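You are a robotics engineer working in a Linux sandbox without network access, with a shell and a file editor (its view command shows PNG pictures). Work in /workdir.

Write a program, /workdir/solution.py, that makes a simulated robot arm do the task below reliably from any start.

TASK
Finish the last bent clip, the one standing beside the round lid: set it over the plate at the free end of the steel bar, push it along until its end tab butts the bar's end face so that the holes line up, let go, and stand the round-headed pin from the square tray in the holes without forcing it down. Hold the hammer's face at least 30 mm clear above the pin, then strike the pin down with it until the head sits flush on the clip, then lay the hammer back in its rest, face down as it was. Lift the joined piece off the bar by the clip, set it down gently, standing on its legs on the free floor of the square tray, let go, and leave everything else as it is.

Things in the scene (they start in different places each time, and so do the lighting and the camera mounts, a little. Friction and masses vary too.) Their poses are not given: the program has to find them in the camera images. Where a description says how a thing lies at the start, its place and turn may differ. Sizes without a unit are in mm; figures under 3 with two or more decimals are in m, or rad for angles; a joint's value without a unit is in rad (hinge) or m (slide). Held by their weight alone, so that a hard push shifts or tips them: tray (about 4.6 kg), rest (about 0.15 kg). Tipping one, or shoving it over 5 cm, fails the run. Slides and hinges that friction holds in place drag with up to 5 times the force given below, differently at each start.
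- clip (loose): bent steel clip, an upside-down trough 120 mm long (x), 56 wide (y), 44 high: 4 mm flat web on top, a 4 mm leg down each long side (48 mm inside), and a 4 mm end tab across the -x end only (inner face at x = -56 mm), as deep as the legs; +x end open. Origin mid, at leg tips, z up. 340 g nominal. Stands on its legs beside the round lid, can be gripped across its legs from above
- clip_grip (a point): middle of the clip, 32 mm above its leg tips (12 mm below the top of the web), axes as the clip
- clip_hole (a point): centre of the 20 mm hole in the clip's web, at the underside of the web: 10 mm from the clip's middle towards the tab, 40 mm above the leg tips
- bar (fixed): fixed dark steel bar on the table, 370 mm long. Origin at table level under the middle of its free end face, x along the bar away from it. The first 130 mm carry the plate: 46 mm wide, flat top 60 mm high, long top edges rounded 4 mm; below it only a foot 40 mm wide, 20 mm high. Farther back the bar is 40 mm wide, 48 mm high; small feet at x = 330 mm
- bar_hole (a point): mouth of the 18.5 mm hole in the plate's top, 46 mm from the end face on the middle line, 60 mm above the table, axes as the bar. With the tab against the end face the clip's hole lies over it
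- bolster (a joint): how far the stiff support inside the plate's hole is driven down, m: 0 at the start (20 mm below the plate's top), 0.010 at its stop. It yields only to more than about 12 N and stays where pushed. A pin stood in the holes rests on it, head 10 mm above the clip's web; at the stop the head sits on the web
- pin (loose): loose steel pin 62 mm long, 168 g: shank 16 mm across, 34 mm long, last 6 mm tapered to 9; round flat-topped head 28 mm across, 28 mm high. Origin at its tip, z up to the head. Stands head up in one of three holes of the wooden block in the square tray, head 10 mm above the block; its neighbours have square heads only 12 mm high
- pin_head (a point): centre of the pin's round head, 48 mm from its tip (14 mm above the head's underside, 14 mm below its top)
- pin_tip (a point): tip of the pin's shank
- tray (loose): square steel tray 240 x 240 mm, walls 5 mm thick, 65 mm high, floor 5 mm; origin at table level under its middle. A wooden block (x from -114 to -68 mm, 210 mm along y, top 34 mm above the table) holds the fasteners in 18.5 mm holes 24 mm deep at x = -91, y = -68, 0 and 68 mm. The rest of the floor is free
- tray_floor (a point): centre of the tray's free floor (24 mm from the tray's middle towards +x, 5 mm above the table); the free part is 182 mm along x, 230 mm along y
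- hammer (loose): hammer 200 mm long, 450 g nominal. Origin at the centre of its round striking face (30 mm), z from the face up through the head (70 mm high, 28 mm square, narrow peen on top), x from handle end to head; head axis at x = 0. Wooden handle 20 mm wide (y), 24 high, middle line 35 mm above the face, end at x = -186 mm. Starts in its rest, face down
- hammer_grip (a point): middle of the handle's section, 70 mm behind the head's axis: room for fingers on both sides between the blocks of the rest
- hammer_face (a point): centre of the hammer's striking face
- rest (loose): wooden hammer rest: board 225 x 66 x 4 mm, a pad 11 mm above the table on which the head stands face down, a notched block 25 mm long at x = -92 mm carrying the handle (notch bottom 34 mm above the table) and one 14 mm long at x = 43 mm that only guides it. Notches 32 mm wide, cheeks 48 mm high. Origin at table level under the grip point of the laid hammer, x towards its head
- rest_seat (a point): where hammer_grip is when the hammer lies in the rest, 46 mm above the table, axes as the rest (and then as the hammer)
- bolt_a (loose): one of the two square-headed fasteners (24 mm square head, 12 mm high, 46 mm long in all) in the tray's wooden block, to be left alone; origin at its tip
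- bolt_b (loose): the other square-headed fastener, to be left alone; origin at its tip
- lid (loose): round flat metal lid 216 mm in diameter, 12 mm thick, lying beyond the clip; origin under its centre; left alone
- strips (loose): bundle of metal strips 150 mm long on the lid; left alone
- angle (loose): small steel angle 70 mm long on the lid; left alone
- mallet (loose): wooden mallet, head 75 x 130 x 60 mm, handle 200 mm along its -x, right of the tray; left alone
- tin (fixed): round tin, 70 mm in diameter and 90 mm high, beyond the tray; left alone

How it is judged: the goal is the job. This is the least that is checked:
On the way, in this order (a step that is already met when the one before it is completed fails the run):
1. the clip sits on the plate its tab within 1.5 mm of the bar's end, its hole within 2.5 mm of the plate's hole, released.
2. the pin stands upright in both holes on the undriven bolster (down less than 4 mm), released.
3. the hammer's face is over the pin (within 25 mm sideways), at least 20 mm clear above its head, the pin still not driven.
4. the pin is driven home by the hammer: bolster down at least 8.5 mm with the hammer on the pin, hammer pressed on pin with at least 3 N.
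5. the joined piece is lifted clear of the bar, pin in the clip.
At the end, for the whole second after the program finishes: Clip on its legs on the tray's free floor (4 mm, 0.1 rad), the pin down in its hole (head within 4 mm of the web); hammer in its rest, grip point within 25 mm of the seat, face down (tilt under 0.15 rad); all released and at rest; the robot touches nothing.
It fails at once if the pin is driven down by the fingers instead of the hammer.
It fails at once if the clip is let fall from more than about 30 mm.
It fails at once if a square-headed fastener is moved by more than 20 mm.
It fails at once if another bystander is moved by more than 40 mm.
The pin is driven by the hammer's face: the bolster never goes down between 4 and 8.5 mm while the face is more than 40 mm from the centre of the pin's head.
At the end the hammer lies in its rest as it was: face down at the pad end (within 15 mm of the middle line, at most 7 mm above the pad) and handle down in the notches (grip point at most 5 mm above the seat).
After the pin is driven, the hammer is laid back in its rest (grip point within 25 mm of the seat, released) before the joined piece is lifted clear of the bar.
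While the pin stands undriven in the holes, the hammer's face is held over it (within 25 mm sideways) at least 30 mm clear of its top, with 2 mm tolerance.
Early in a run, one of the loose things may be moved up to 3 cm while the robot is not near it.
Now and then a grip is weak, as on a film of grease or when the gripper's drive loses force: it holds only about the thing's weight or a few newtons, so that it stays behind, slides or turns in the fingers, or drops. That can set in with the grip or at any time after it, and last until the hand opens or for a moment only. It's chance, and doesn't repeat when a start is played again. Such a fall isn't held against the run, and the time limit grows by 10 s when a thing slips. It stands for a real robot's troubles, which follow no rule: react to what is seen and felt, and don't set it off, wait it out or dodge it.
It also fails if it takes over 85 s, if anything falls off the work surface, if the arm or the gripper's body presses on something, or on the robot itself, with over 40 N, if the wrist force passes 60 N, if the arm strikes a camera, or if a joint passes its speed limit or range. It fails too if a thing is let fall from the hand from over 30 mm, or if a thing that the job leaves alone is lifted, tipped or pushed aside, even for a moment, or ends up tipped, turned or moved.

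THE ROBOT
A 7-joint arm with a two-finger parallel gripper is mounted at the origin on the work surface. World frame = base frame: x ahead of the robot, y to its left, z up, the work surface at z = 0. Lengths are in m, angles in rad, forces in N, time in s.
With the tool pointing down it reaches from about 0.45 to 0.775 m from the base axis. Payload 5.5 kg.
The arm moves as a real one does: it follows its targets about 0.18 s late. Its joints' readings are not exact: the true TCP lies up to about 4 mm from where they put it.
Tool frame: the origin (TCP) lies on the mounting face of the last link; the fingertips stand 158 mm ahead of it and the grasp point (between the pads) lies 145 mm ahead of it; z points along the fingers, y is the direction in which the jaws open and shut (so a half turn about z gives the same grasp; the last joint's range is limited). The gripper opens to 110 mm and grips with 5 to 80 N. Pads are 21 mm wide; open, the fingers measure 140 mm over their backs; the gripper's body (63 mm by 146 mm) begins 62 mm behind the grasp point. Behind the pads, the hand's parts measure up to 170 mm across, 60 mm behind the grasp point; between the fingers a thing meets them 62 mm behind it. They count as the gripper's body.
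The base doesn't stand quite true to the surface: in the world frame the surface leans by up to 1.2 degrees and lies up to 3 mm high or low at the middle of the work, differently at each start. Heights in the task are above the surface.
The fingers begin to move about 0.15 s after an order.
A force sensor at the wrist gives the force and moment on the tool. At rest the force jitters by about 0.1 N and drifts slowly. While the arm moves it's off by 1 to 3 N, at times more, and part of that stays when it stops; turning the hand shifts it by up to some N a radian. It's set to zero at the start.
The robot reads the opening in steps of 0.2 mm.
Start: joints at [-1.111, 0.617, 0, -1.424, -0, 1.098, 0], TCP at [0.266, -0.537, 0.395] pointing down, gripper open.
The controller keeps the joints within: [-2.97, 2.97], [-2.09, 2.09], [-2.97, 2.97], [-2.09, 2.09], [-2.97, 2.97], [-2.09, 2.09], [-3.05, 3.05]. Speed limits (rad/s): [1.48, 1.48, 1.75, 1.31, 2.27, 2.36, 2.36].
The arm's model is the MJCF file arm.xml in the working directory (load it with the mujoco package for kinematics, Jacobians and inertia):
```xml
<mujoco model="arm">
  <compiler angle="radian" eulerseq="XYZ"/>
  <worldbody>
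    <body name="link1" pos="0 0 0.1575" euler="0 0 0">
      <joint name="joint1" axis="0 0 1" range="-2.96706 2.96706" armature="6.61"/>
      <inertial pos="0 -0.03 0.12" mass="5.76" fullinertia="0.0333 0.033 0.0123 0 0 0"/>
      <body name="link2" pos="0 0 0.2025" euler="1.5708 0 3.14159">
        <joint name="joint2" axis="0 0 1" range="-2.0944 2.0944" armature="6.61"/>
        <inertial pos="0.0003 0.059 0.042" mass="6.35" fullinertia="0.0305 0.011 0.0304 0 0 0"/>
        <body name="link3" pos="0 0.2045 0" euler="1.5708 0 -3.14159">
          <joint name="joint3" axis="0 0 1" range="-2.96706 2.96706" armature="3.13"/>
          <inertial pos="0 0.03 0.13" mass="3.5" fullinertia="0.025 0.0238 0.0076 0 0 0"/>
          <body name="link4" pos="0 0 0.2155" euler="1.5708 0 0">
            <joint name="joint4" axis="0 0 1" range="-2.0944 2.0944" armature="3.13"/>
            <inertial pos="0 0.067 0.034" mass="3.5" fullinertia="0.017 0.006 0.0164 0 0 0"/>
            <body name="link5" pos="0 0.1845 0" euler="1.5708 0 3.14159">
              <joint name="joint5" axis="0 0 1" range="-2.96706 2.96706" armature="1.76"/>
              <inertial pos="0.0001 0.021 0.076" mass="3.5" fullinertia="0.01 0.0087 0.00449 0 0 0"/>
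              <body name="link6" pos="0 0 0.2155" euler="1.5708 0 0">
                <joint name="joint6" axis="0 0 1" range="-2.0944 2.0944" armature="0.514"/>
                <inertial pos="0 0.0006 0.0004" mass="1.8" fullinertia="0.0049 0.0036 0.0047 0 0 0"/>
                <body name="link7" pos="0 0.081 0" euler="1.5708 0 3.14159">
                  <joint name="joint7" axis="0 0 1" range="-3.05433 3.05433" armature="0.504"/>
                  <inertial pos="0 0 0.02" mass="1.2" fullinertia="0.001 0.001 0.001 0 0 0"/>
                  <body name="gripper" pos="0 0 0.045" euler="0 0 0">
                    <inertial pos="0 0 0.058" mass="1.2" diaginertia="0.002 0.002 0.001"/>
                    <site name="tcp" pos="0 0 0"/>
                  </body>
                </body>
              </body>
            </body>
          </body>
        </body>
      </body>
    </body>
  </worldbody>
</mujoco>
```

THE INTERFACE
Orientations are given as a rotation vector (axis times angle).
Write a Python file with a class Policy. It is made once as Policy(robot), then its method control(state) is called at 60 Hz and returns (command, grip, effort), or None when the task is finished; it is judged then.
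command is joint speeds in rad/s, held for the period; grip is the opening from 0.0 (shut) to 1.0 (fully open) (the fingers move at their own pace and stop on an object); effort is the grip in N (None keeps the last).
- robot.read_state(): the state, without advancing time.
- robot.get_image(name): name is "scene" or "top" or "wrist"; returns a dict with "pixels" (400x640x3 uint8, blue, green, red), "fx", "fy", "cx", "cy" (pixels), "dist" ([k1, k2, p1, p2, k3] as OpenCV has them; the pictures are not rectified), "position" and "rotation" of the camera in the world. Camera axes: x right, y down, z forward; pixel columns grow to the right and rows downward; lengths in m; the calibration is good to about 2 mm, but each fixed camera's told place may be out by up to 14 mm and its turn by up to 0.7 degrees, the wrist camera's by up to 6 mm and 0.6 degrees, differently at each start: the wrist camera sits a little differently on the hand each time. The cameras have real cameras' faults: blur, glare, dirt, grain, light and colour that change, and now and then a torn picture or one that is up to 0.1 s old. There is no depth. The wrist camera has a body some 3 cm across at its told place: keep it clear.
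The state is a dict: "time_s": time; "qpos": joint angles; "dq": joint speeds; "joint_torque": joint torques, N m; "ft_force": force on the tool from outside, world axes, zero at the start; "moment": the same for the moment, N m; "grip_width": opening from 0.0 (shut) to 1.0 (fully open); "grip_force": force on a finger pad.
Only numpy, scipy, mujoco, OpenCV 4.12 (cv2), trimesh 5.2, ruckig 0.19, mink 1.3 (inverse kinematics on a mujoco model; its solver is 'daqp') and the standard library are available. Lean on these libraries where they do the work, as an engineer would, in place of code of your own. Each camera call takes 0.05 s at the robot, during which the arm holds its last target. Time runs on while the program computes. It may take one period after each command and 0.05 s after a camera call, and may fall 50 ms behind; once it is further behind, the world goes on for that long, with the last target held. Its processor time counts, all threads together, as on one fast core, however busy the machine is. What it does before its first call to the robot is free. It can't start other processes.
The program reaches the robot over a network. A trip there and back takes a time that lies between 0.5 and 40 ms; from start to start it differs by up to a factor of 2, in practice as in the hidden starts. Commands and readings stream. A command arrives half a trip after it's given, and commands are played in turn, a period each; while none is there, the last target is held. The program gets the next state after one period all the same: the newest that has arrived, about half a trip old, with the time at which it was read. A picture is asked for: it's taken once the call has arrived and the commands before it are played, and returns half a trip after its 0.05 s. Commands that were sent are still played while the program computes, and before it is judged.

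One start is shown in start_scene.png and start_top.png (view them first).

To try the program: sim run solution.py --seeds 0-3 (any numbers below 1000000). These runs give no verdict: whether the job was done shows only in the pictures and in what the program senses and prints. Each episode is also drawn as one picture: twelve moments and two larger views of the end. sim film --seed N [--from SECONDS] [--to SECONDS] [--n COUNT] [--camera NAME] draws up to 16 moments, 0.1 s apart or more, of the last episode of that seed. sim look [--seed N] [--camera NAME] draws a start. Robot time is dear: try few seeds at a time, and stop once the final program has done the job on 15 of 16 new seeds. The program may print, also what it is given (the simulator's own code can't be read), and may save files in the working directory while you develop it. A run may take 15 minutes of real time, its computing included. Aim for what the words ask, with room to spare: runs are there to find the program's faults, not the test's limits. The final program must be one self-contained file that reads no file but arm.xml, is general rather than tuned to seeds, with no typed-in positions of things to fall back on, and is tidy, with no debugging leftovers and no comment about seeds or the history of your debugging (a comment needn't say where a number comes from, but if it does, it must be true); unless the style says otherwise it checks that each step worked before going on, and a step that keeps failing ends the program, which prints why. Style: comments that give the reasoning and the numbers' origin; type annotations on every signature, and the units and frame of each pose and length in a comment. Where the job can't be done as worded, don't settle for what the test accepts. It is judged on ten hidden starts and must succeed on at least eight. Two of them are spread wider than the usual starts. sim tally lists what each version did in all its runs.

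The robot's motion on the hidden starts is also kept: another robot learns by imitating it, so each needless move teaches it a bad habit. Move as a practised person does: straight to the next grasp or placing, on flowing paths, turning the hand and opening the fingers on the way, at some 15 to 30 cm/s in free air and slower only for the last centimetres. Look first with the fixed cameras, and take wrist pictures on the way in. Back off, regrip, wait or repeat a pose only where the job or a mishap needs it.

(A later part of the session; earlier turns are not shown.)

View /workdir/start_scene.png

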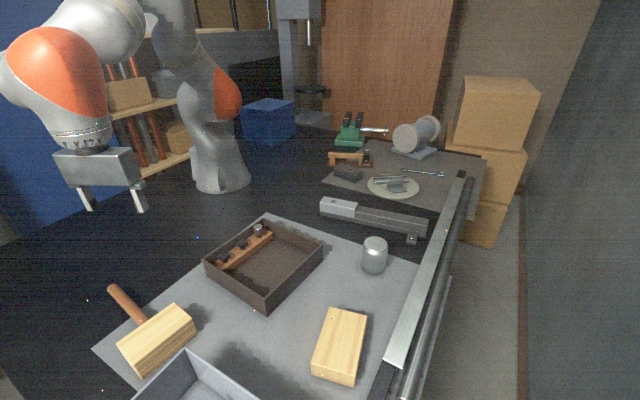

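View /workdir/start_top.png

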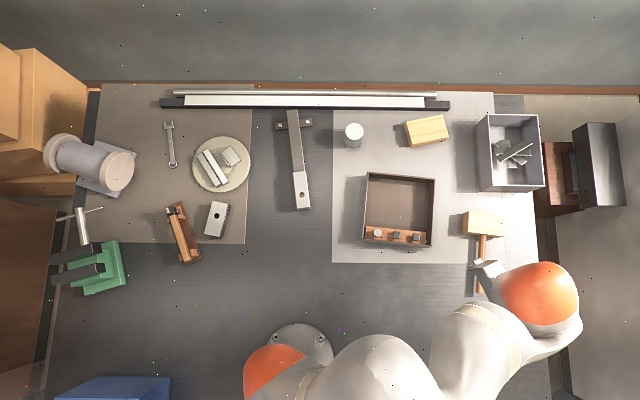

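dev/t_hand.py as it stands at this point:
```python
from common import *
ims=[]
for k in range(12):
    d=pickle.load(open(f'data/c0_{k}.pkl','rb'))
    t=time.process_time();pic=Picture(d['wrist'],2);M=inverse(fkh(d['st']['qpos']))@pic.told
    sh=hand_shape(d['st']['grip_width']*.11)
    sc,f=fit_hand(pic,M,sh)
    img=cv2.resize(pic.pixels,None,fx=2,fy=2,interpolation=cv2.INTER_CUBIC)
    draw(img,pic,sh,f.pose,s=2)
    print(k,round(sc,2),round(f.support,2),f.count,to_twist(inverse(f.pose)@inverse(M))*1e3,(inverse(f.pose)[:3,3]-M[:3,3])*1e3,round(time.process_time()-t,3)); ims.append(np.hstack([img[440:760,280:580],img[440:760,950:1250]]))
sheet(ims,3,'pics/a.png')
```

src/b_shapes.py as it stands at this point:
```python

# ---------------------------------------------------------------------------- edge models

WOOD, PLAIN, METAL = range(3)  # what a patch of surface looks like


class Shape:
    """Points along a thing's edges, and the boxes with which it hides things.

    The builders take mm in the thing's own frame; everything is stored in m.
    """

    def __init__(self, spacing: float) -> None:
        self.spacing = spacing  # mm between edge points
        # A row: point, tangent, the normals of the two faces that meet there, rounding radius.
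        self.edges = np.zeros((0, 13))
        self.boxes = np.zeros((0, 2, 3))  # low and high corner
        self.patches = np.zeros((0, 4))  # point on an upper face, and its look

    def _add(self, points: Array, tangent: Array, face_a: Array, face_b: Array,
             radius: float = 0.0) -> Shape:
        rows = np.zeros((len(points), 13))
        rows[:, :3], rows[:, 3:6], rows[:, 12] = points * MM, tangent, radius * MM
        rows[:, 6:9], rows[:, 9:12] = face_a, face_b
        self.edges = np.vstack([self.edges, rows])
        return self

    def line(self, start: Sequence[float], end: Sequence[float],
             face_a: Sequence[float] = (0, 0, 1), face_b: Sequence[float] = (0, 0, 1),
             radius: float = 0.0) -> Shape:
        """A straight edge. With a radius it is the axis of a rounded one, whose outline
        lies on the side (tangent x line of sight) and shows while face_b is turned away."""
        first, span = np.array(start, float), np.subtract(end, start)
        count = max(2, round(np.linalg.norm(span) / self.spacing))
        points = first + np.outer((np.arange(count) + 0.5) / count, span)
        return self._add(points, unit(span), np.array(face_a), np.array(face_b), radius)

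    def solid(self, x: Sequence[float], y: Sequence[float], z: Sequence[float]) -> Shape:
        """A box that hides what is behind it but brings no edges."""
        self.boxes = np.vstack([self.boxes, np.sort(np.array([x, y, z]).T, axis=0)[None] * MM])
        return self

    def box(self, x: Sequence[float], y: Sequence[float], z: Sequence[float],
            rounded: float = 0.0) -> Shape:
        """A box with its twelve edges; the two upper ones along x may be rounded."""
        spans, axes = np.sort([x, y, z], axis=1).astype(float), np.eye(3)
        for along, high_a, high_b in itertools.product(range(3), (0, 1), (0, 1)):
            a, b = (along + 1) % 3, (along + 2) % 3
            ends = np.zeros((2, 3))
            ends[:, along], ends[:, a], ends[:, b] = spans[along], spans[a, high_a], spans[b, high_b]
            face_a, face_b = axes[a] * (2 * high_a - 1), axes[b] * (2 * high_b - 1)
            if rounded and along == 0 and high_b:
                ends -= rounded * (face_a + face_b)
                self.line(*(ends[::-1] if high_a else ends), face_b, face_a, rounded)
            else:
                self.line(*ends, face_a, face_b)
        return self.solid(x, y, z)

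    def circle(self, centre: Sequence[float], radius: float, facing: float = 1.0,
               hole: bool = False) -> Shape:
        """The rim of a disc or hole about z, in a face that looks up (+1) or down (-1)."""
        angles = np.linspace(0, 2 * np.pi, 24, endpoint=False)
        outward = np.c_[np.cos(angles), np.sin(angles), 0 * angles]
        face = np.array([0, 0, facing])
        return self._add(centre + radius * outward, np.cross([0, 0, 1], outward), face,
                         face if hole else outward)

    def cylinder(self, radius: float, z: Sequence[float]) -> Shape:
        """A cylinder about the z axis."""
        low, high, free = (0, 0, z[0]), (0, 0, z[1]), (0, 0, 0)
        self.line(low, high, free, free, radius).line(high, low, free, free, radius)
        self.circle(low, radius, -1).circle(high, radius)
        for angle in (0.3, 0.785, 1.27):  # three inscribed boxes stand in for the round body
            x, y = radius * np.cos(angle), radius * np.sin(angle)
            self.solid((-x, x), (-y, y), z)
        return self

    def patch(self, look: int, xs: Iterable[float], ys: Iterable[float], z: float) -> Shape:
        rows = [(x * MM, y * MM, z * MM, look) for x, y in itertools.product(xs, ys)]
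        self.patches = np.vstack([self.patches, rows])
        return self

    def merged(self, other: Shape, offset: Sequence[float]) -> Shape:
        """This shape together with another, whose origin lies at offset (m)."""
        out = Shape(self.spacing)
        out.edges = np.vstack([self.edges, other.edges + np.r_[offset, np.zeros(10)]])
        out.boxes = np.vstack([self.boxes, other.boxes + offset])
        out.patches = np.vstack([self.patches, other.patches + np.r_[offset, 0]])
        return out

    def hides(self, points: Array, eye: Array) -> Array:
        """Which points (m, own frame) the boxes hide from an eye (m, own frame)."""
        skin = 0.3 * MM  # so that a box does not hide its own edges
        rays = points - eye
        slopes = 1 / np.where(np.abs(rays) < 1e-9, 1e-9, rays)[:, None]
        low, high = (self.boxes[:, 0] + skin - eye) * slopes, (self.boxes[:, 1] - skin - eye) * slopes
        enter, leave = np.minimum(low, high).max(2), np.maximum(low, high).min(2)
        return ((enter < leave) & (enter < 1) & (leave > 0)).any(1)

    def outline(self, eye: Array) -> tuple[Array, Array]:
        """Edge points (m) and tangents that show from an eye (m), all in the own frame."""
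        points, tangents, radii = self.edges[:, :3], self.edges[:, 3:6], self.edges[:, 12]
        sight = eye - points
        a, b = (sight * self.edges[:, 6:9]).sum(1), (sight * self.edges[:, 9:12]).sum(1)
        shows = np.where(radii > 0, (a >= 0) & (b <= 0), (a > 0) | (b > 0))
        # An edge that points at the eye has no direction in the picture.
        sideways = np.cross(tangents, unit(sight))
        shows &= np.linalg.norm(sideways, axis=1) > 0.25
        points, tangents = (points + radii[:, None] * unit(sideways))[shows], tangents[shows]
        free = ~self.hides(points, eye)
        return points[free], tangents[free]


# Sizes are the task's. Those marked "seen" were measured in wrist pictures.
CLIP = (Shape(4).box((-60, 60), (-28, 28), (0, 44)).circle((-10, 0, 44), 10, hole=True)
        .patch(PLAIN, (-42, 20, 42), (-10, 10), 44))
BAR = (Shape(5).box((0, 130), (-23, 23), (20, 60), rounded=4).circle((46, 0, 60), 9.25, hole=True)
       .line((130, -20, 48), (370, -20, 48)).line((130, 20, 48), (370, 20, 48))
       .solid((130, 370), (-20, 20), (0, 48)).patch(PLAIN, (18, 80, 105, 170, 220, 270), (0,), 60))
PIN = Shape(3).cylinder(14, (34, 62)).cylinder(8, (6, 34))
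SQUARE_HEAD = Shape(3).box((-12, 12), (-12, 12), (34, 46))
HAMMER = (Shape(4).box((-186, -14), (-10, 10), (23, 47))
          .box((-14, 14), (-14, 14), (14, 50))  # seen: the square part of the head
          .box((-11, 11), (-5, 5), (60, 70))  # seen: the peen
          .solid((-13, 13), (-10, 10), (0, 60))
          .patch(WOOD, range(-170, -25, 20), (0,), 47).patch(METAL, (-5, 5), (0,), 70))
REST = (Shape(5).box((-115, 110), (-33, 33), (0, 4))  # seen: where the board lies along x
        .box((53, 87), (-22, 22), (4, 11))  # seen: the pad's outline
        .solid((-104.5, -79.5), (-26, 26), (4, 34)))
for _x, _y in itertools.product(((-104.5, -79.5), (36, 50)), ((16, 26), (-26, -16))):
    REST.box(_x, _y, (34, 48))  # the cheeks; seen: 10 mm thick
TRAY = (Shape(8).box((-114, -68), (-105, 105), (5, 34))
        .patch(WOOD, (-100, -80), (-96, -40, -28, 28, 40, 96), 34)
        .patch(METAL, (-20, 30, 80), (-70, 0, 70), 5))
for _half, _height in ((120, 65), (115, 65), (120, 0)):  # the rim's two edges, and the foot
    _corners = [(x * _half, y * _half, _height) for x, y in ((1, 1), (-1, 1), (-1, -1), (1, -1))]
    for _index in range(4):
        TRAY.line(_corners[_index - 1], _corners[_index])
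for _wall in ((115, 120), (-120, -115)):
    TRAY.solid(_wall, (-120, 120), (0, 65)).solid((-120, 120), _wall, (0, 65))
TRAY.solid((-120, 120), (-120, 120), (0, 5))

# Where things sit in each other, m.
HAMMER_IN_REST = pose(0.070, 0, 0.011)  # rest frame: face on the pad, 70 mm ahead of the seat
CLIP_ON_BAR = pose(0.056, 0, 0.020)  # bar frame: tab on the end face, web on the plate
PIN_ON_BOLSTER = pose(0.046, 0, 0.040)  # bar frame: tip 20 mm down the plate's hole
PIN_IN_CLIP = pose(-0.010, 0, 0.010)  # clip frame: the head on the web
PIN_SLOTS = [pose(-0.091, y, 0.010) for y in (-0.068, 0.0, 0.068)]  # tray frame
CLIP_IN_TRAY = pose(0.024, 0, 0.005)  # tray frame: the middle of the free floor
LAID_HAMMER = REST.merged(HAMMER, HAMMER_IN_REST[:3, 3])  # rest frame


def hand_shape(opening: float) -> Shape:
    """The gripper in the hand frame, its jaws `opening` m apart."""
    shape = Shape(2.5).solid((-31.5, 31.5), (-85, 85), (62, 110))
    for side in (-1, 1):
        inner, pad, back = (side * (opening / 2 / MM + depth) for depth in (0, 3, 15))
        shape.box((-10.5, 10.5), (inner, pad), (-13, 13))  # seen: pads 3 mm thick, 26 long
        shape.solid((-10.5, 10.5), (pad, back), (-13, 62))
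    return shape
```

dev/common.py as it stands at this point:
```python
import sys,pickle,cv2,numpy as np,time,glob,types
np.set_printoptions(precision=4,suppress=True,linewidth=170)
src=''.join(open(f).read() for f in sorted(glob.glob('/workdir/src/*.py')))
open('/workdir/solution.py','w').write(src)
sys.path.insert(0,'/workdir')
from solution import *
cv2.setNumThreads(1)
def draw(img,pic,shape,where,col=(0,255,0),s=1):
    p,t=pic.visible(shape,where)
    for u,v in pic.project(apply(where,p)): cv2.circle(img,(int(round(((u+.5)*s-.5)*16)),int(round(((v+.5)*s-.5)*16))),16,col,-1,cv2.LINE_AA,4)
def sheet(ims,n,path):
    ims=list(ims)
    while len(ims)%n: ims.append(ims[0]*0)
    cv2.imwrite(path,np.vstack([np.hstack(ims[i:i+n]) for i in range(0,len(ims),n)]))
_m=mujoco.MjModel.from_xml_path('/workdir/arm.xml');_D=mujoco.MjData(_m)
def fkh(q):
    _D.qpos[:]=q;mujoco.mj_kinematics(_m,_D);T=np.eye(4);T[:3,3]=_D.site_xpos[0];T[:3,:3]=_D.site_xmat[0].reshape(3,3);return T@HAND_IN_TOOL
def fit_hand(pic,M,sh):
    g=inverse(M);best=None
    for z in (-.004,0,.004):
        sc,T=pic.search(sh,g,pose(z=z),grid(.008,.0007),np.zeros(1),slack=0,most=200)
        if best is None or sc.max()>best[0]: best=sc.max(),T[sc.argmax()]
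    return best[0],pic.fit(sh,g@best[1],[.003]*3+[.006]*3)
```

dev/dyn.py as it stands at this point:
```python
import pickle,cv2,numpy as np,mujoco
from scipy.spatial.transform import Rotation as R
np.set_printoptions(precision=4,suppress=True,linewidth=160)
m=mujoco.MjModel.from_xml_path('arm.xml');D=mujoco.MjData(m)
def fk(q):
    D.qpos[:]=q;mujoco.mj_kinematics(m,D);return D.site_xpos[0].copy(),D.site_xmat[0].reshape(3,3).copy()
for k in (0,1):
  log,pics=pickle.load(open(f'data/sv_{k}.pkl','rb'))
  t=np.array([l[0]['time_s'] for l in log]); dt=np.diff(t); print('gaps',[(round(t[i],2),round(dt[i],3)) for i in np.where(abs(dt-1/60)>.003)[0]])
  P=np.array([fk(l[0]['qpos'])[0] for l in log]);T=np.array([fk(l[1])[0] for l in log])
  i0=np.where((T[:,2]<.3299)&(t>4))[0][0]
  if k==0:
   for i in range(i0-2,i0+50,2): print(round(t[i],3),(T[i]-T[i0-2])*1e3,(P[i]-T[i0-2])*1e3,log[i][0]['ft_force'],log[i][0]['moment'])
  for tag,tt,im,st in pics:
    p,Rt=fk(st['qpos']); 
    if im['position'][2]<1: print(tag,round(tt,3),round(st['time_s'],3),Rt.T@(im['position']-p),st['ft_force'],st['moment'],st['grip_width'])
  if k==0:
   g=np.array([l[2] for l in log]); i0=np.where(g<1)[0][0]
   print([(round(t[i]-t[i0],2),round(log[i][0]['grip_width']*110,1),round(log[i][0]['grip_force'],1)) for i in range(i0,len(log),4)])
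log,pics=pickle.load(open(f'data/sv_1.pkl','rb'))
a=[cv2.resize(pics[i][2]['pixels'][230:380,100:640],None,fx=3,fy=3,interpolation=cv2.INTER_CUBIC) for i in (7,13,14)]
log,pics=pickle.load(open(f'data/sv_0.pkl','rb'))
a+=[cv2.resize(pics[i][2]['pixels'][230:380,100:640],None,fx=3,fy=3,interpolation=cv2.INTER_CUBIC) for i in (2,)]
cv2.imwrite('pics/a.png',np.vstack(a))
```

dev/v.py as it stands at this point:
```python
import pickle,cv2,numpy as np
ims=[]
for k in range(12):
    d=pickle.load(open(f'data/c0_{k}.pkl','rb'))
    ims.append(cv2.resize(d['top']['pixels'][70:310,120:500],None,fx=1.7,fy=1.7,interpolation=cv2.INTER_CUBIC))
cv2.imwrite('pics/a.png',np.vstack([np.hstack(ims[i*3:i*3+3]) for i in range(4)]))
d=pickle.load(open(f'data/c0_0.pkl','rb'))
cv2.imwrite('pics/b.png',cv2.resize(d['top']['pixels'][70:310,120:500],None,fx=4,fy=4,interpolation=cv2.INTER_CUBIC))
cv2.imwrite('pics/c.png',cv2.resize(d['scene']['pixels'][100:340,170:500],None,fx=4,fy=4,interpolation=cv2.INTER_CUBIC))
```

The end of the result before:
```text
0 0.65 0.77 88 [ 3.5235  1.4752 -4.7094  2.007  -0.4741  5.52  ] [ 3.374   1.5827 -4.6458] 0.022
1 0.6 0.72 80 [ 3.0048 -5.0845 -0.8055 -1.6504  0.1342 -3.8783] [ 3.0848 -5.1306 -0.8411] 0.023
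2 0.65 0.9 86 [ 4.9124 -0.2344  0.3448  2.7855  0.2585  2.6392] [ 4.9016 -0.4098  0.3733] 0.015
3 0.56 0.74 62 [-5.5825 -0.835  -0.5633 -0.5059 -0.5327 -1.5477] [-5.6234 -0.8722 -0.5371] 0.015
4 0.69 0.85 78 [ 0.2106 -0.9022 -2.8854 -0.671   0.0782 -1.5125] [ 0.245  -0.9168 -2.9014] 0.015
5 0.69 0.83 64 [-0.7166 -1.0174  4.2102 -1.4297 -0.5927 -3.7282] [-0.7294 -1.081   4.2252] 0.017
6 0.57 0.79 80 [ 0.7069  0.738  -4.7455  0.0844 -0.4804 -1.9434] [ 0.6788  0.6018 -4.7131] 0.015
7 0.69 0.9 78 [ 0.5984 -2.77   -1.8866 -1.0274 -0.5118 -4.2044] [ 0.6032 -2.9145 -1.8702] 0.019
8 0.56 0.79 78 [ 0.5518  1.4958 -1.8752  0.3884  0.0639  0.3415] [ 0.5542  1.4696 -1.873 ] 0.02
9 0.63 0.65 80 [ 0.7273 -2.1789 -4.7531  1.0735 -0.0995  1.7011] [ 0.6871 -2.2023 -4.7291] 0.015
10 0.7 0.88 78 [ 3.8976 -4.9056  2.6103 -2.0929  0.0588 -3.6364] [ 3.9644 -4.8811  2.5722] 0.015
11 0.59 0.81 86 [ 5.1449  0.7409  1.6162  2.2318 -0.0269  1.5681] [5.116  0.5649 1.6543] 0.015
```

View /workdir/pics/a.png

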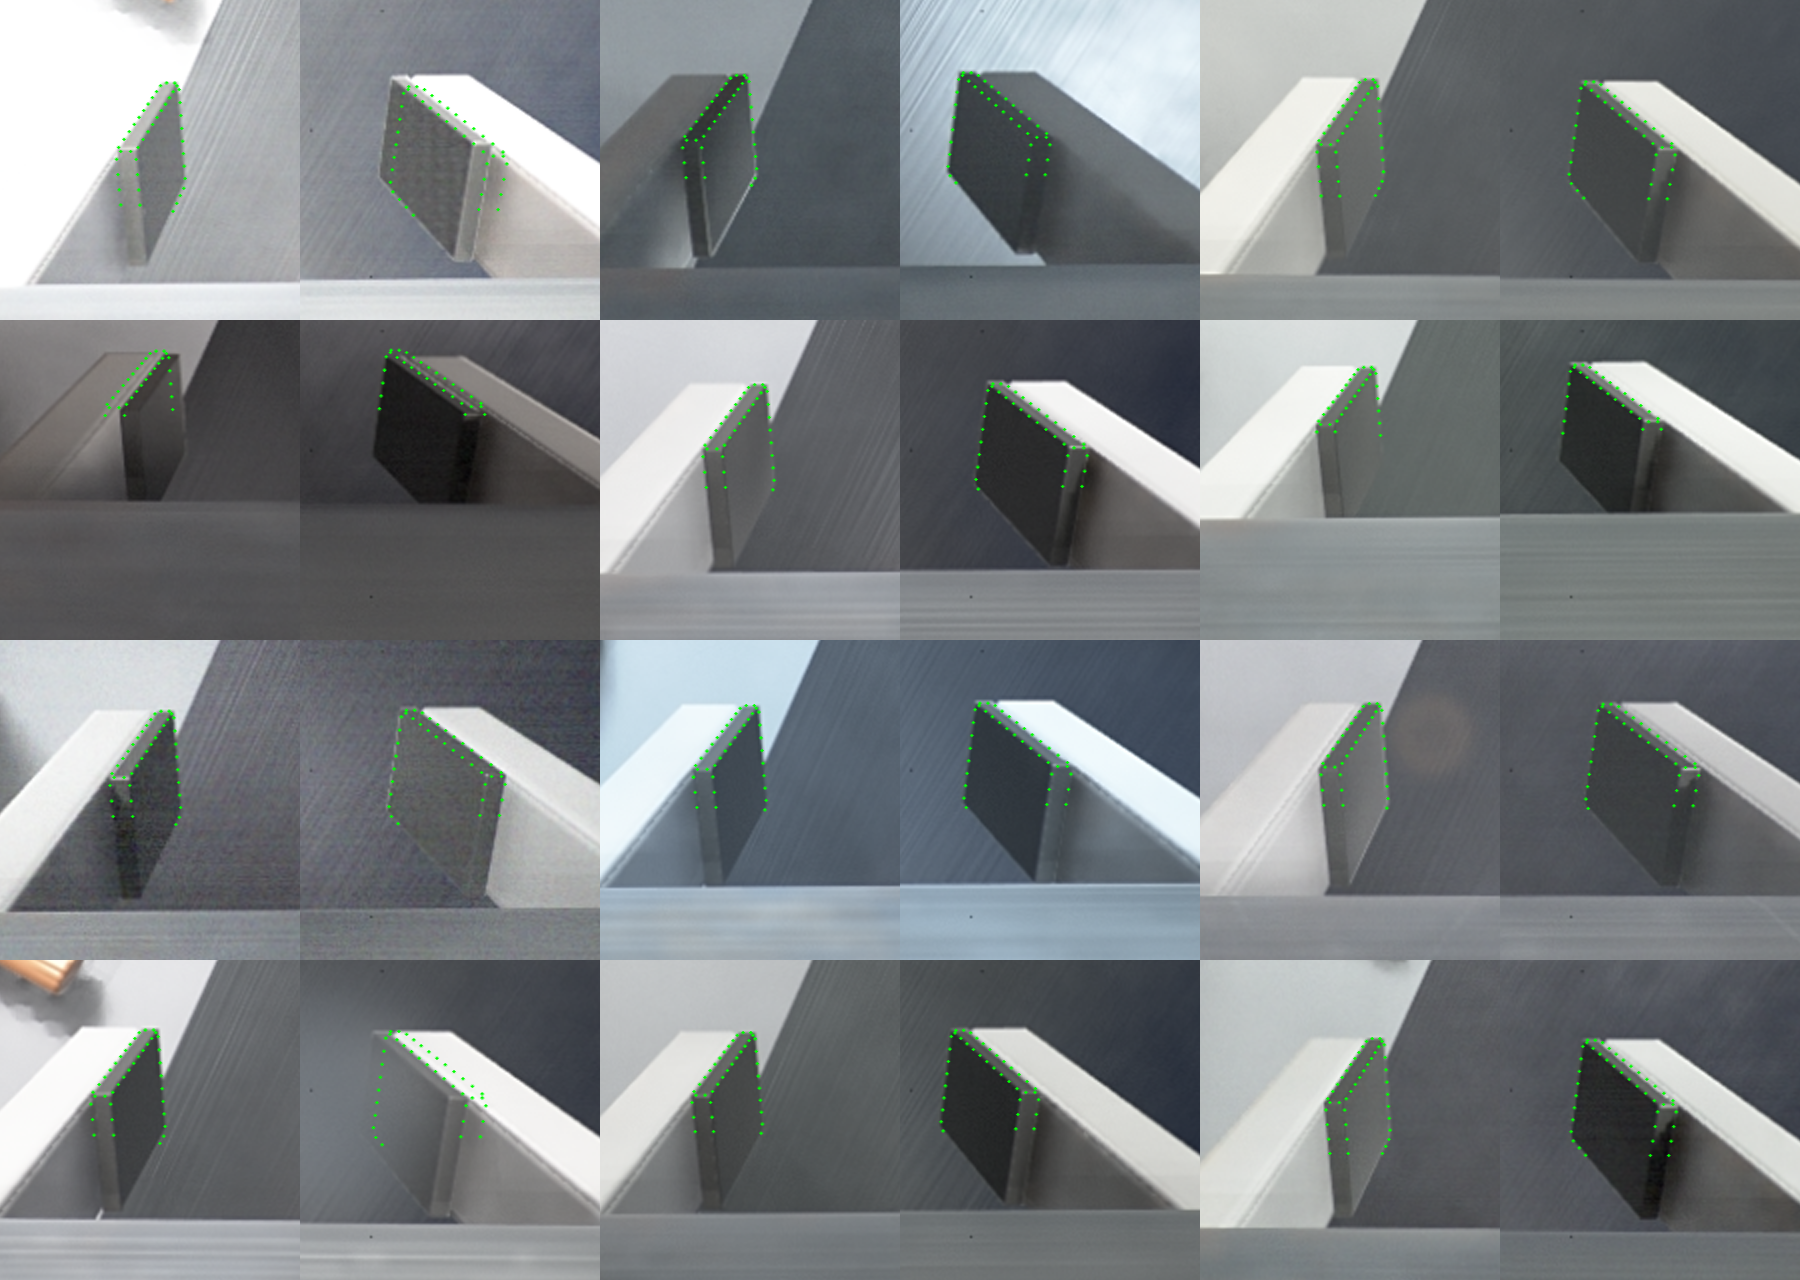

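```bash
cd /workdir; cat >> dev/common.py <<'E'
def strength(pic,T,a,b,vis=True):
    a=np.array(a)*MM;b=np.array(b)*MM
    P=apply(T,a+np.linspace(.1,.9,25)[:,None]*(b-a));px=pic.project(P)
    ok=(px>3).all(1)&(px<[636,396]).all(1)
    if vis: ok&=pic.in_sight(P,None)
    if ok.sum()<5: return np.nan
    t=unit(px[-1]-px[0]);n=np.array([-t[1],t[0]]);px=px[ok]
    f=lambda p:cv2.remap(pic.smooth,p[None].astype(np.float32),None,cv2.INTER_LINEAR)[0]
    return np.sqrt(np.linalg.norm((f(px+.7*n)-f(px-.7*n)).mean(0)))
def scan(name,views,fn,vals,vis=True):
    s=np.array([np.nanmean([strength(p,T,*ab,vis=vis) for p,T in views for ab in fn(v)]) for v in vals])
    pk=[(round(float(vals[i]),2),round(float(s[i]),1)) for i in range(1,len(s)-1) if s[i]>s[i-1] and s[i]>=s[i+1]]
    print(name,sorted(pk,key=lambda x:-x[1])[:3],'base',round(float(np.nanmedian(s)),1))
E
cat > dev/t_dims.py <<'E'
from common import *
views=[]
for k in (1,2,4,5,7,8,10,11):
    d=pickle.load(open(f'data/c0_{k}.pkl','rb'))
    pic=Picture(d['wrist'],2);M=inverse(fkh(d['st']['qpos']))@pic.told
    sh=hand_shape(d['st']['grip_width']*.11); sh.boxes[0,0,2]=.07
    sc,f=fit_hand(pic,M,sh);views.append((pic,f.pose))
A=np.arange;S=(-1,1)
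scan('back y',views,lambda v:[((10.5,s*v,-10),(10.5,s*v,20)) for s in S],A(64,76,.1))
scan('back y (x=10)',views,lambda v:[((10,s*v,-10),(10,s*v,20)) for s in S],A(64,76,.1))
scan('back y far',views,lambda v:[((10,s*v,10),(10,s*v,28)) for s in S],A(64,76,.1))
scan('tip x',views,lambda v:[((v,s*59,-13),(v,s*69,-13)) for s in S],A(6,14,.1))
scan('pad tip x',views,lambda v:[((v,s*55,-13),(v,s*58,-13)) for s in S],A(6,14,.1))
scan('pad top z',views,lambda v:[((10.5,s*55,v),(10.5,s*58,v)) for s in S],A(8,18,.1))
scan('pad top z back',views,lambda v:[((-10.5,s*55,v),(-10.5,s*58,v)) for s in S],A(8,18,.1))
scan('pad far x',views,lambda v:[((v,s*55,-13),(v,s*55,5)) for s in S],A(-14,-6,.1))
scan('pad outer y',views,lambda v:[((-8,s*v,13),(8,s*v,13)) for s in S],A(53,61,.1))
scan('pad tip y',views,lambda v:[((-8,s*v,-13),(8,s*v,-13)) for s in S],A(52,58,.1))
scan('inner finger',views,lambda v:[((10,s*v,15),(10,s*v,30)) for s in S],A(55,62,.1))
for vw in views: scan('body',[vw],lambda v:[((31.5,-40,v),(31.5,20,v))],A(60,85,.1))
for vw in views: scan('bodyx',[vw],lambda v:[((v,-40,62),(v,20,62))],A(20,35,.1))
E
export OMP_NUM_THREADS=1; python dev/t_dims.py
```

```text
back y [(69.6, 8.2), (64.2, 0.7), (74.6, 0.7)] base 0.7
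back y (x=10) [(70.3, 7.7), (64.3, 0.7), (64.9, 0.7)] base 0.7
back y far [(70.3, 7.5), (72.9, 1.2), (74.7, 1.0)] base 1.0
tip x [(10.7, 6.5), (12.3, 2.7)] base 2.9
pad tip x [(10.7, 6.9), (10.2, 6.1), (12.1, 2.3)] base 2.4
pad top z [(13.8, 4.7), (8.3, 4.4), (10.0, 4.3)] base 3.7
pad top z back [(13.6, 3.4), (13.8, 3.4), (14.2, 3.4)] base 2.3
pad far x [(-10.4, 5.1), (-13.3, 1.1), (-7.4, 1.0)] base 1.2
pad outer y [(58.0, 4.8), (54.9, 3.1), (60.2, 2.4)] base 2.2
pad tip y [(55.0, 4.5), (52.9, 2.5), (53.7, 2.2)] base 2.1
inner finger [(58.8, 6.9), (57.2, 3.6), (61.0, 2.0)] base 3.0
body [(70.6, 4.0), (72.1, 1.9), (70.0, 1.8)] base 0.9
body [(73.7, 4.9), (74.5, 2.2), (78.6, 2.0)] base 1.3
body [(73.8, 7.1), (78.8, 3.3), (79.3, 3.1)] base 1.5
body [(75.1, 6.9), (76.4, 2.6), (76.0, 2.5)] base 1.6
body [(71.7, 6.9), (80.4, 3.2), (72.6, 2.5)] base 1.0
body [(72.7, 5.9), (77.0, 2.2), (75.1, 2.0)] base 0.8
body [(74.0, 4.7), (74.6, 2.7), (80.4, 2.4)] base 0.8
body [(73.7, 4.8), (74.3, 2.3), (78.8, 2.1)] base 1.3
bodyx [(25.3, 4.1), (23.2, 1.7), (23.9, 1.7)] base 0.9
bodyx [(22.8, 4.7), (22.0, 2.1), (21.1, 2.0)] base 0.8
bodyx [(23.2, 7.1), (33.4, 2.4), (22.6, 2.1)] base 1.2
bodyx [(23.5, 7.3), (22.5, 2.5), (32.6, 2.4)] base 1.2
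bodyx [(24.8, 7.0), (24.1, 2.6), (23.0, 2.4)] base 1.1
bodyx [(24.0, 5.9), (20.8, 1.9), (23.1, 1.9)] base 0.9
bodyx [(23.1, 4.8), (22.5, 2.6), (21.3, 1.8)] base 0.9
bodyx [(22.9, 4.7), (22.3, 2.2), (32.9, 2.1)] base 0.9
/workdir/dev/common.py:34: RuntimeWarning: Mean of empty slice
  s=np.array([np.nanmean([strength(p,T,*ab,vis=vis) for p,T in views for ab in fn(v)]) for v in vals])
```

```bash
cd /workdir; python - <<'E'
s=open('src/b_shapes.py').read()
i=s.index('def hand_shape')
s=s[:i]+'''def hand_shape(opening: float) -> Shape:
    """The gripper in the hand frame, its jaws `opening` m apart."""
    # Seen: the lower edge of the body's cover, and pads 3 mm thick and 26.8 mm long.
    shape = Shape(8).line((31.5, -45, 73), (31.5, 45, 73), (1, 0, 0), (1, 0, 0))
    shape.solid((-31.5, 31.5), (-73, 73), (73, 110)).spacing = 2.5
    for side in (-1, 1):
        inner, pad, back = (side * (opening / 2 / MM + depth) for depth in (0, 3, 15))
        shape.box((-10.5, 10.5), (inner, pad), (-13, 13.8)).solid((-10.3, 10.3), (pad, back), (-13, 73))
        shape.line((10.3, back, -13), (10.3, back, 30)).line((10.5, pad, -13), (10.5, back, -13))
    return shape

'''
open('src/b_shapes.py','w').write(s)
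s=open('dev/common.py').read()
s=s.replace("for z in (-.004,0,.004):","for z in np.arange(-.006,.0061,.002):")
open('dev/common.py','w').write(s)
E
export OMP_NUM_THREADS=1; python dev/t_hand.py
cat > dev/t_w.py <<'E'
from common import *
ims=[];V={}
for k in (0,1):
    log,pics=pickle.load(open(f'data/sv_{k}.pkl','rb'))
    top=Picture(pics[0][2],1);P={}
    SH=dict(tray=TRAY,bar=BAR,ham=LAID_HAMMER,clip=CLIP)
    for n,sh in SH.items(): P[n]=find_anywhere(top,sh,inverse(top.told),np.eye(4),lambda p:np.zeros(len(p),bool))[1]
    M=inverse(fkh(pics[1][3]['qpos']))@Picture(pics[1][2],2).told
    for i in (2,3,4,5,6,7,8,9,10,12,13,14):
        tag,_,im,st=pics[i];t=time.process_time();pic=Picture(im,2);sh=hand_shape(st['grip_width']*.11)
        sc,f=fit_hand(pic,M,sh);Mc=inverse(f.pose)
        print(k,i,tag,'hand',round(f.support,2),to_twist(Mc@inverse(M))*1e3)
        img=pic.pixels.copy();draw(img,pic,sh,f.pose,(0,0,255))
        pic.blockers=[(sh,f.pose)]
        C=pic.told@inverse(M)@Mc;g=inverse(C)
        for n,s in SH.items():
            if len(pic.visible(s,g@P[n])[0])<.25*len(s.outline(np.array([0,0,1.]))[0]): continue
            t=time.process_time()
            sc,T=pic.search(s,g,P[n],grid(.05,.003),np.radians([-6,-3,0,3,6]),slack=1);T=T[sc.argmax()]
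            t1=time.process_time();f=pic.fit(s,g@T,[.004,.004,.006,.015,.015,.03])
            if f is None: continue
            print('     ',n,round(sc.max(),2),round(f.support,2),f.count,to_twist(C@f.pose)*1e3,round(t1-t,3),round(time.process_time()-t1,3))
            draw(img,pic,s,f.pose)
            if tag=='still': V.setdefault(n,[]).append((pic,f.pose))
        if i not in (3,13,14): ims.append(img)
sheet(ims[:9],3,'pics/b.png');sheet(ims[9:],3,'pics/c.png')
A=np.arange;S=(-1,1);v=V['ham']
scan('board +x',v,lambda x:[((x,-30,4),(x,30,4))],A(100,120,.2))
scan('board -x',v,lambda x:[((x,-30,4),(x,30,4))],A(-125,-100,.2))
scan('board y',v,lambda y:[((-70,s*y,4),(100,s*y,4)) for s in S],A(28,38,.2))
scan('pad +x',v,lambda x:[((x,-20,11),(x,20,11))],A(80,95,.2))
scan('pad y',v,lambda y:[((56,s*y,11),(85,s*y,11)) for s in S],A(16,28,.2))
scan('cheek y',v,lambda y:[((36,s*y,48),(50,s*y,48)) for s in S],A(12,30,.2))
scan('cheek x',v,lambda x:[((x,s*16,48),(x,s*24,48)) for s in S],A(30,54,.2))
scan('handle y',v,lambda y:[((-60,s*y,58),(40,s*y,58)) for s in S],A(6,14,.1))
scan('peen y',v,lambda y:[((62,s*y,81),(78,s*y,81)) for s in S],A(2,9,.1))
scan('peen x',v,lambda x:[((70+s*x,-4,81),(70+s*x,4,81)) for s in S],A(8,16,.1))
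scan('head z',v,lambda z:[((58,s*14,z),(82,s*14,z)) for s in S]+[((84,-12,z),(84,12,z))],A(12,75,.5),vis=False)
E
python dev/t_w.py
```

View /workdir/pics/c.png

```text
0 0.62 0.84 176 [ 3.6628  0.6881 -1.4791 -2.3054  6.2296 -7.5401] [ 4.5581  0.4827 -1.9225] 0.029
1 0.67 0.81 180 [ 2.9532 -5.0687 -0.7948 -2.4342  4.8848 -4.3958] [ 3.6314 -5.0527 -1.1525] 0.023
2 0.69 0.85 178 [ 5.0286 -0.1753  0.8453  3.1013  6.9553  2.2907] [ 5.8545 -0.411   0.4426] 0.022
3 0.6 0.73 149 [-3.6322  0.5041  2.6597  1.414   0.4716  1.6143] [-3.5999  0.4329  2.6523] 0.022
4 0.71 0.86 176 [ 0.1927 -0.8881 -2.4387 -0.5733  8.0176 -4.5738] [ 1.2612 -1.1155 -2.9712] 0.021
5 0.66 0.79 154 [-0.7674 -0.949   4.9266 -0.7972 -0.4195 -7.5599] [-0.6974 -1.3396  4.9409] 0.021
6 0.61 0.79 175 [ 0.7107  0.7672 -4.3957 -0.8696  4.0275 -4.0724] [ 1.277   0.6104 -4.6717] 0.022
7 0.75 0.92 178 [ 0.5006 -2.7769 -1.5612 -1.0703  6.1635 -6.3805] [ 1.3688 -3.06   -1.9802] 0.021
8 0.64 0.81 176 [ 0.6054  1.5478 -1.8543 -0.5114 12.1547 -2.2564] [ 2.148   1.4634 -2.6586] 0.021
9 0.7 0.86 178 [ 2.0563 -3.2761 -1.2442  2.7847  7.6712  2.1313] [ 2.9734 -3.4827 -1.6989] 0.026
10 0.73 0.91 180 [ 3.925  -4.9045  2.9113 -2.6689  8.8406 -5.4838] [ 5.1105 -4.9319  2.2902] 0.022
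11 0.73 0.84 178 [ 5.3447  0.6977  2.1805  2.0335  6.0938 -1.1516] [6.1197 0.3703 1.8166] 0.021
0 2 still hand 0.81 [ 3.6972  0.7834 -1.1915 -3.7335  7.775  -7.1494]
      tray 0.76 0.9 234 [ 575.0761 -177.4305    0.3383   18.1832   15.1373  -92.132 ] 0.007 0.007
0 3 mov hand 0.69 [ 3.6221  0.8516 -1.1452 -3.8647  9.1797 -7.6308]
      tray 0.65 0.66 236 [ 573.446  -173.7909   -3.8049    6.2812    5.3348  -87.6146] 0.007 0.006
0 4 mov hand 0.64 [ 3.6669  0.9522 -1.4509 -3.5924  6.3768 -5.8264]
      tray 0.67 0.7 223 [ 575.3528 -176.5332   -1.078     8.15     15.1444  -86.6885] 0.008 0.006
      bar 0.85 0.79 112 [ 440.9518   79.1563    7.5899   -1.3531    8.615  -142.2614] 0.005 0.005
0 5 mov hand 0.81 [ 3.7996  0.8054 -1.2895 -2.9127  5.4695 -6.4734]
      tray 0.68 0.72 167 [ 575.7789 -178.135    -2.0319   12.4871   10.163   -89.1409] 0.008 0.008
      bar 0.9 0.79 98 [ 441.153    79.9745    4.7988   -1.6597    7.3716 -141.7679] 0.005 0.004
      clip 0.61 0.56 87 [  387.5255   180.2708     2.137      7.7012     7.8039 -2004.9188] 0.005 0.004
0 6 mov hand 0.71 [ 3.9134  0.7962 -1.0643 -2.6957  6.341  -7.5759]
      tray 0.46 0.66 113 [ 580.8456 -175.4412    9.3356   -2.0084    4.3222  -84.8248] 0.007 0.006
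      bar 0.94 0.89 89 [ 441.4428   79.5407    5.9389   -0.2947    7.4945 -135.8985] 0.005 0.004
      clip 0.6 0.85 82 [  390.5779   176.1071     7.086      0.9417    16.9921 -2007.999 ] 0.005 0.003
0 7 still hand 0.82 [ 4.0839  0.7322 -1.0318 -2.1378  4.5869 -6.0385]
      tray 0.66 0.73 111 [ 576.4028 -180.3855   -2.5843    3.5667    6.1123  -87.5728] 0.007 0.005
      bar 0.94 0.82 89 [ 441.7503   79.8032    5.0137    1.7333    7.2643 -132.4876] 0.005 0.003
      clip 0.5 0.94 84 [  390.5106   175.9065     6.5363     3.8977    13.1562 -2004.3255] 0.005 0.003
0 8 still hand 0.86 [ 3.8069  0.7991 -1.149  -1.8809  6.5694 -8.1707]
      bar 0.88 0.84 57 [ 442.0145   79.683     5.6387    0.4121    9.9305 -134.7015] 0.005 0.004
      clip 0.58 0.73 49 [  390.4864   176.6687     3.9588    -3.8558     3.6364 -1970.0875] 0.005 0.003
0 9 still hand 0.77 [ 3.7358  0.8677 -1.2822 -3.3871  6.2405 -5.9371]
      ham 0.61 0.61 317 [ 369.8077  363.3438    4.562     9.1968   11.0658 -164.0007] 0.01 0.009
      clip 0.73 0.88 175 [  390.6018   175.1939     4.6671   -12.9155    26.9897 -2009.7274] 0.005 0.005
0 10 still hand 0.71 [ 3.7301  0.8469 -1.391  -4.1288  5.1515 -6.4112]
      ham 0.51 0.37 403 [ 376.0728  368.1579   -3.0678  -18.1273   -7.6399 -218.5185] 0.009 0.009
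0 12 still hand 0.83 [ 3.8111  0.8441 -1.3924 -4.4807  4.7754 -5.7518]
      ham 0.58 0.32 304 [ 377.1949  362.441    -7.0736   -5.2532   -7.4655 -229.2543] 0.009 0.008
0 13 still hand 0.83 [ 4.0411  0.9702 -1.1138 -4.5426  4.3477 -3.4703]
      ham 0.55 0.36 317 [ 388.2227  367.4411   -3.0806    1.2373    0.9332 -123.6163] 0.01 0.008
0 14 still hand 0.64 [ 3.8847  0.7961 -1.3843  0.8069  2.8104 -0.32  ]
      ham 0.54 0.33 239 [ 377.3371  364.7418   -4.7732   -8.6371    2.2235 -146.5515] 0.009 0.008
1 2 still hand 0.83 [ 2.9327 -5.0358 -0.9898 -3.1528  3.9953 -3.7721]
      tray 0.81 0.86 237 [ 482.7202 -208.2093    0.233     3.1305   28.1674   18.6518] 0.007 0.006
1 3 mov hand 0.79 [ 2.8892 -5.0244 -1.0195 -2.7587  3.999  -3.1627]
      tray 0.79 0.72 232 [ 482.6452 -208.2139    0.0975   -1.0312   27.9627   19.4271] 0.007 0.006
1 4 mov hand 0.78 [ 2.8724 -5.0773 -0.8596 -2.6454  5.099  -5.0226]
      tray 0.69 0.63 167 [ 481.5549 -208.8054   -0.496    -4.0051  -14.0025   16.4681] 0.008 0.006
      bar 0.89 0.66 82 [478.4366  71.4003  -0.7638   3.5521   9.6497 135.1467] 0.005 0.003
1 5 mov hand 0.79 [ 2.9246 -5.0506 -0.911  -2.0135  4.4369 -4.3157]
      tray 0.63 0.6 133 [ 481.5621 -209.3071   -2.8726    1.6525    5.1917   22.8818] 0.007 0.005
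      bar 0.84 0.55 96 [479.2378  70.4296  -1.4734  -1.8565   5.4502 144.5224] 0.005 0.003
      clip 0.74 0.56 61 [  403.5358   263.9162    -0.1318    -2.5475    -2.3875 -1771.608 ] 0.003 0.003
1 6 mov hand 0.73 [ 2.8872 -4.9615 -1.1061 -1.4193  3.453  -3.5319]
      tray 0.46 0.29 85 [ 472.5378 -201.5376    1.9672   -1.4014    5.4923  -37.5462] 0.007 0.005
      bar 0.87 0.82 82 [480.0505  70.9404  -1.3264   3.6881   3.9703 144.6499] 0.005 0.003
      clip 0.71 0.68 107 [  407.933    264.9853     3.84      -1.0392     6.581  -1794.3235] 0.004 0.003
1 7 still hand 0.79 [ 2.9177 -5.0111 -0.9686 -1.1214  4.2658 -4.2148]
      tray 0.46 0.73 70 [ 468.3202 -208.9011    0.8473   -0.5099   -2.0087   37.2633] 0.01 0.007
      bar 0.88 0.89 47 [480.1758  70.8541  -0.9639   0.854    2.7128 141.6039] 0.008 0.005
      clip 0.67 0.81 96 [  407.55     266.0725     3.0178    -7.1034    -1.0497 -1783.233 ] 0.007 0.006
1 8 still hand 0.82 [ 2.9469 -5.0553 -0.8267 -2.385   4.9385 -4.2819]
      bar 0.84 0.97 33 [481.6762  70.6996   0.6588   1.7636  -0.1202 140.9047] 0.008 0.005
1 9 still hand 0.81 [ 3.0329 -5.0798 -0.9022 -0.7488  3.6987 -3.4227]
      ham 0.79 0.54 243 [348.8451 434.0234  -2.3674   6.4565  -0.1085 413.9909] 0.013 0.012
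      clip 0.67 0.79 153 [  407.8898   267.2358     0.2565   -16.947     16.4912 -1788.3642] 0.008 0.006
1 10 still hand 0.79 [ 2.9242 -5.0555 -1.0382 -2.753   3.3091 -4.3954]
      ham 0.86 0.59 341 [352.6625 431.8561   1.5187   8.3849  12.2535 427.2159] 0.009 0.009
      clip 0.46 0.77 90 [  410.2883   266.4361     0.9581    -8.99      -0.9171 -1779.3517] 0.005 0.003
1 12 still hand 0.87 [ 2.9794 -5.0182 -0.619  -2.6113  5.8991 -3.0509]
      ham 0.7 0.65 388 [354.9458 430.7606  -0.8518   1.6701  -9.0758 434.7624] 0.009 0.009
      clip 0.59 0.55 62 [  404.8739   287.5011    -2.3369     1.0411    -1.5217 -1748.2746] 0.004 0.003
1 13 still hand 0.89 [ 3.3345 -4.9351 -0.0345 -2.8875  6.8005 -3.0698]
      ham 0.76 0.64 436 [354.5004 430.8307   0.127   -0.0038  -2.7605 434.3699] 0.01 0.009
      clip 0.62 0.57 58 [  405.2811   287.1112    -1.294      1.4277     0.0282 -1741.5549] 0.004 0.003
1 14 still hand 0.69 [ 3.7839 -5.1208  0.7104 -2.9274  7.9058 -1.4454]
      ham 0.82 0.62 454 [354.5899 430.9052   0.568   -1.2858  -0.3602 435.2227] 0.01 0.011
      clip 0.79 0.44 32 [  399.0188   336.483     -3.2178    -0.0208    -1.4707 -1742.326 ] 0.004 0.003
board +x [(109.8, 2.9), (106.6, 2.4), (102.4, 1.1)] base 1.4
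board -x [(-112.8, 2.6), (-119.8, 2.0), (-101.8, 1.9)] base 1.6
board y [(28.2, 3.3), (29.0, 3.1), (32.8, 3.1)] base 2.8
pad +x [(90.4, 4.4), (88.4, 3.7), (89.0, 3.4)] base 2.9
pad y [(17.2, 4.2), (21.8, 3.9), (21.2, 3.5)] base 3.2
cheek y [(16.0, 6.4), (26.0, 5.9), (12.8, 4.7)] base 3.1
cheek x [(35.6, 5.4), (36.6, 4.5), (51.0, 4.4)] base 1.8
handle y [(9.9, 5.4), (8.0, 4.1), (13.0, 2.1)] base 3.5
peen y [(5.0, 9.2), (6.2, 4.3), (6.7, 4.3)] base 3.7
peen x [(9.8, 7.4), (10.9, 6.9), (12.5, 6.0)] base 4.3
head z [(57.0, 4.2), (61.0, 4.1), (22.0, 3.3)] base 2.8
```

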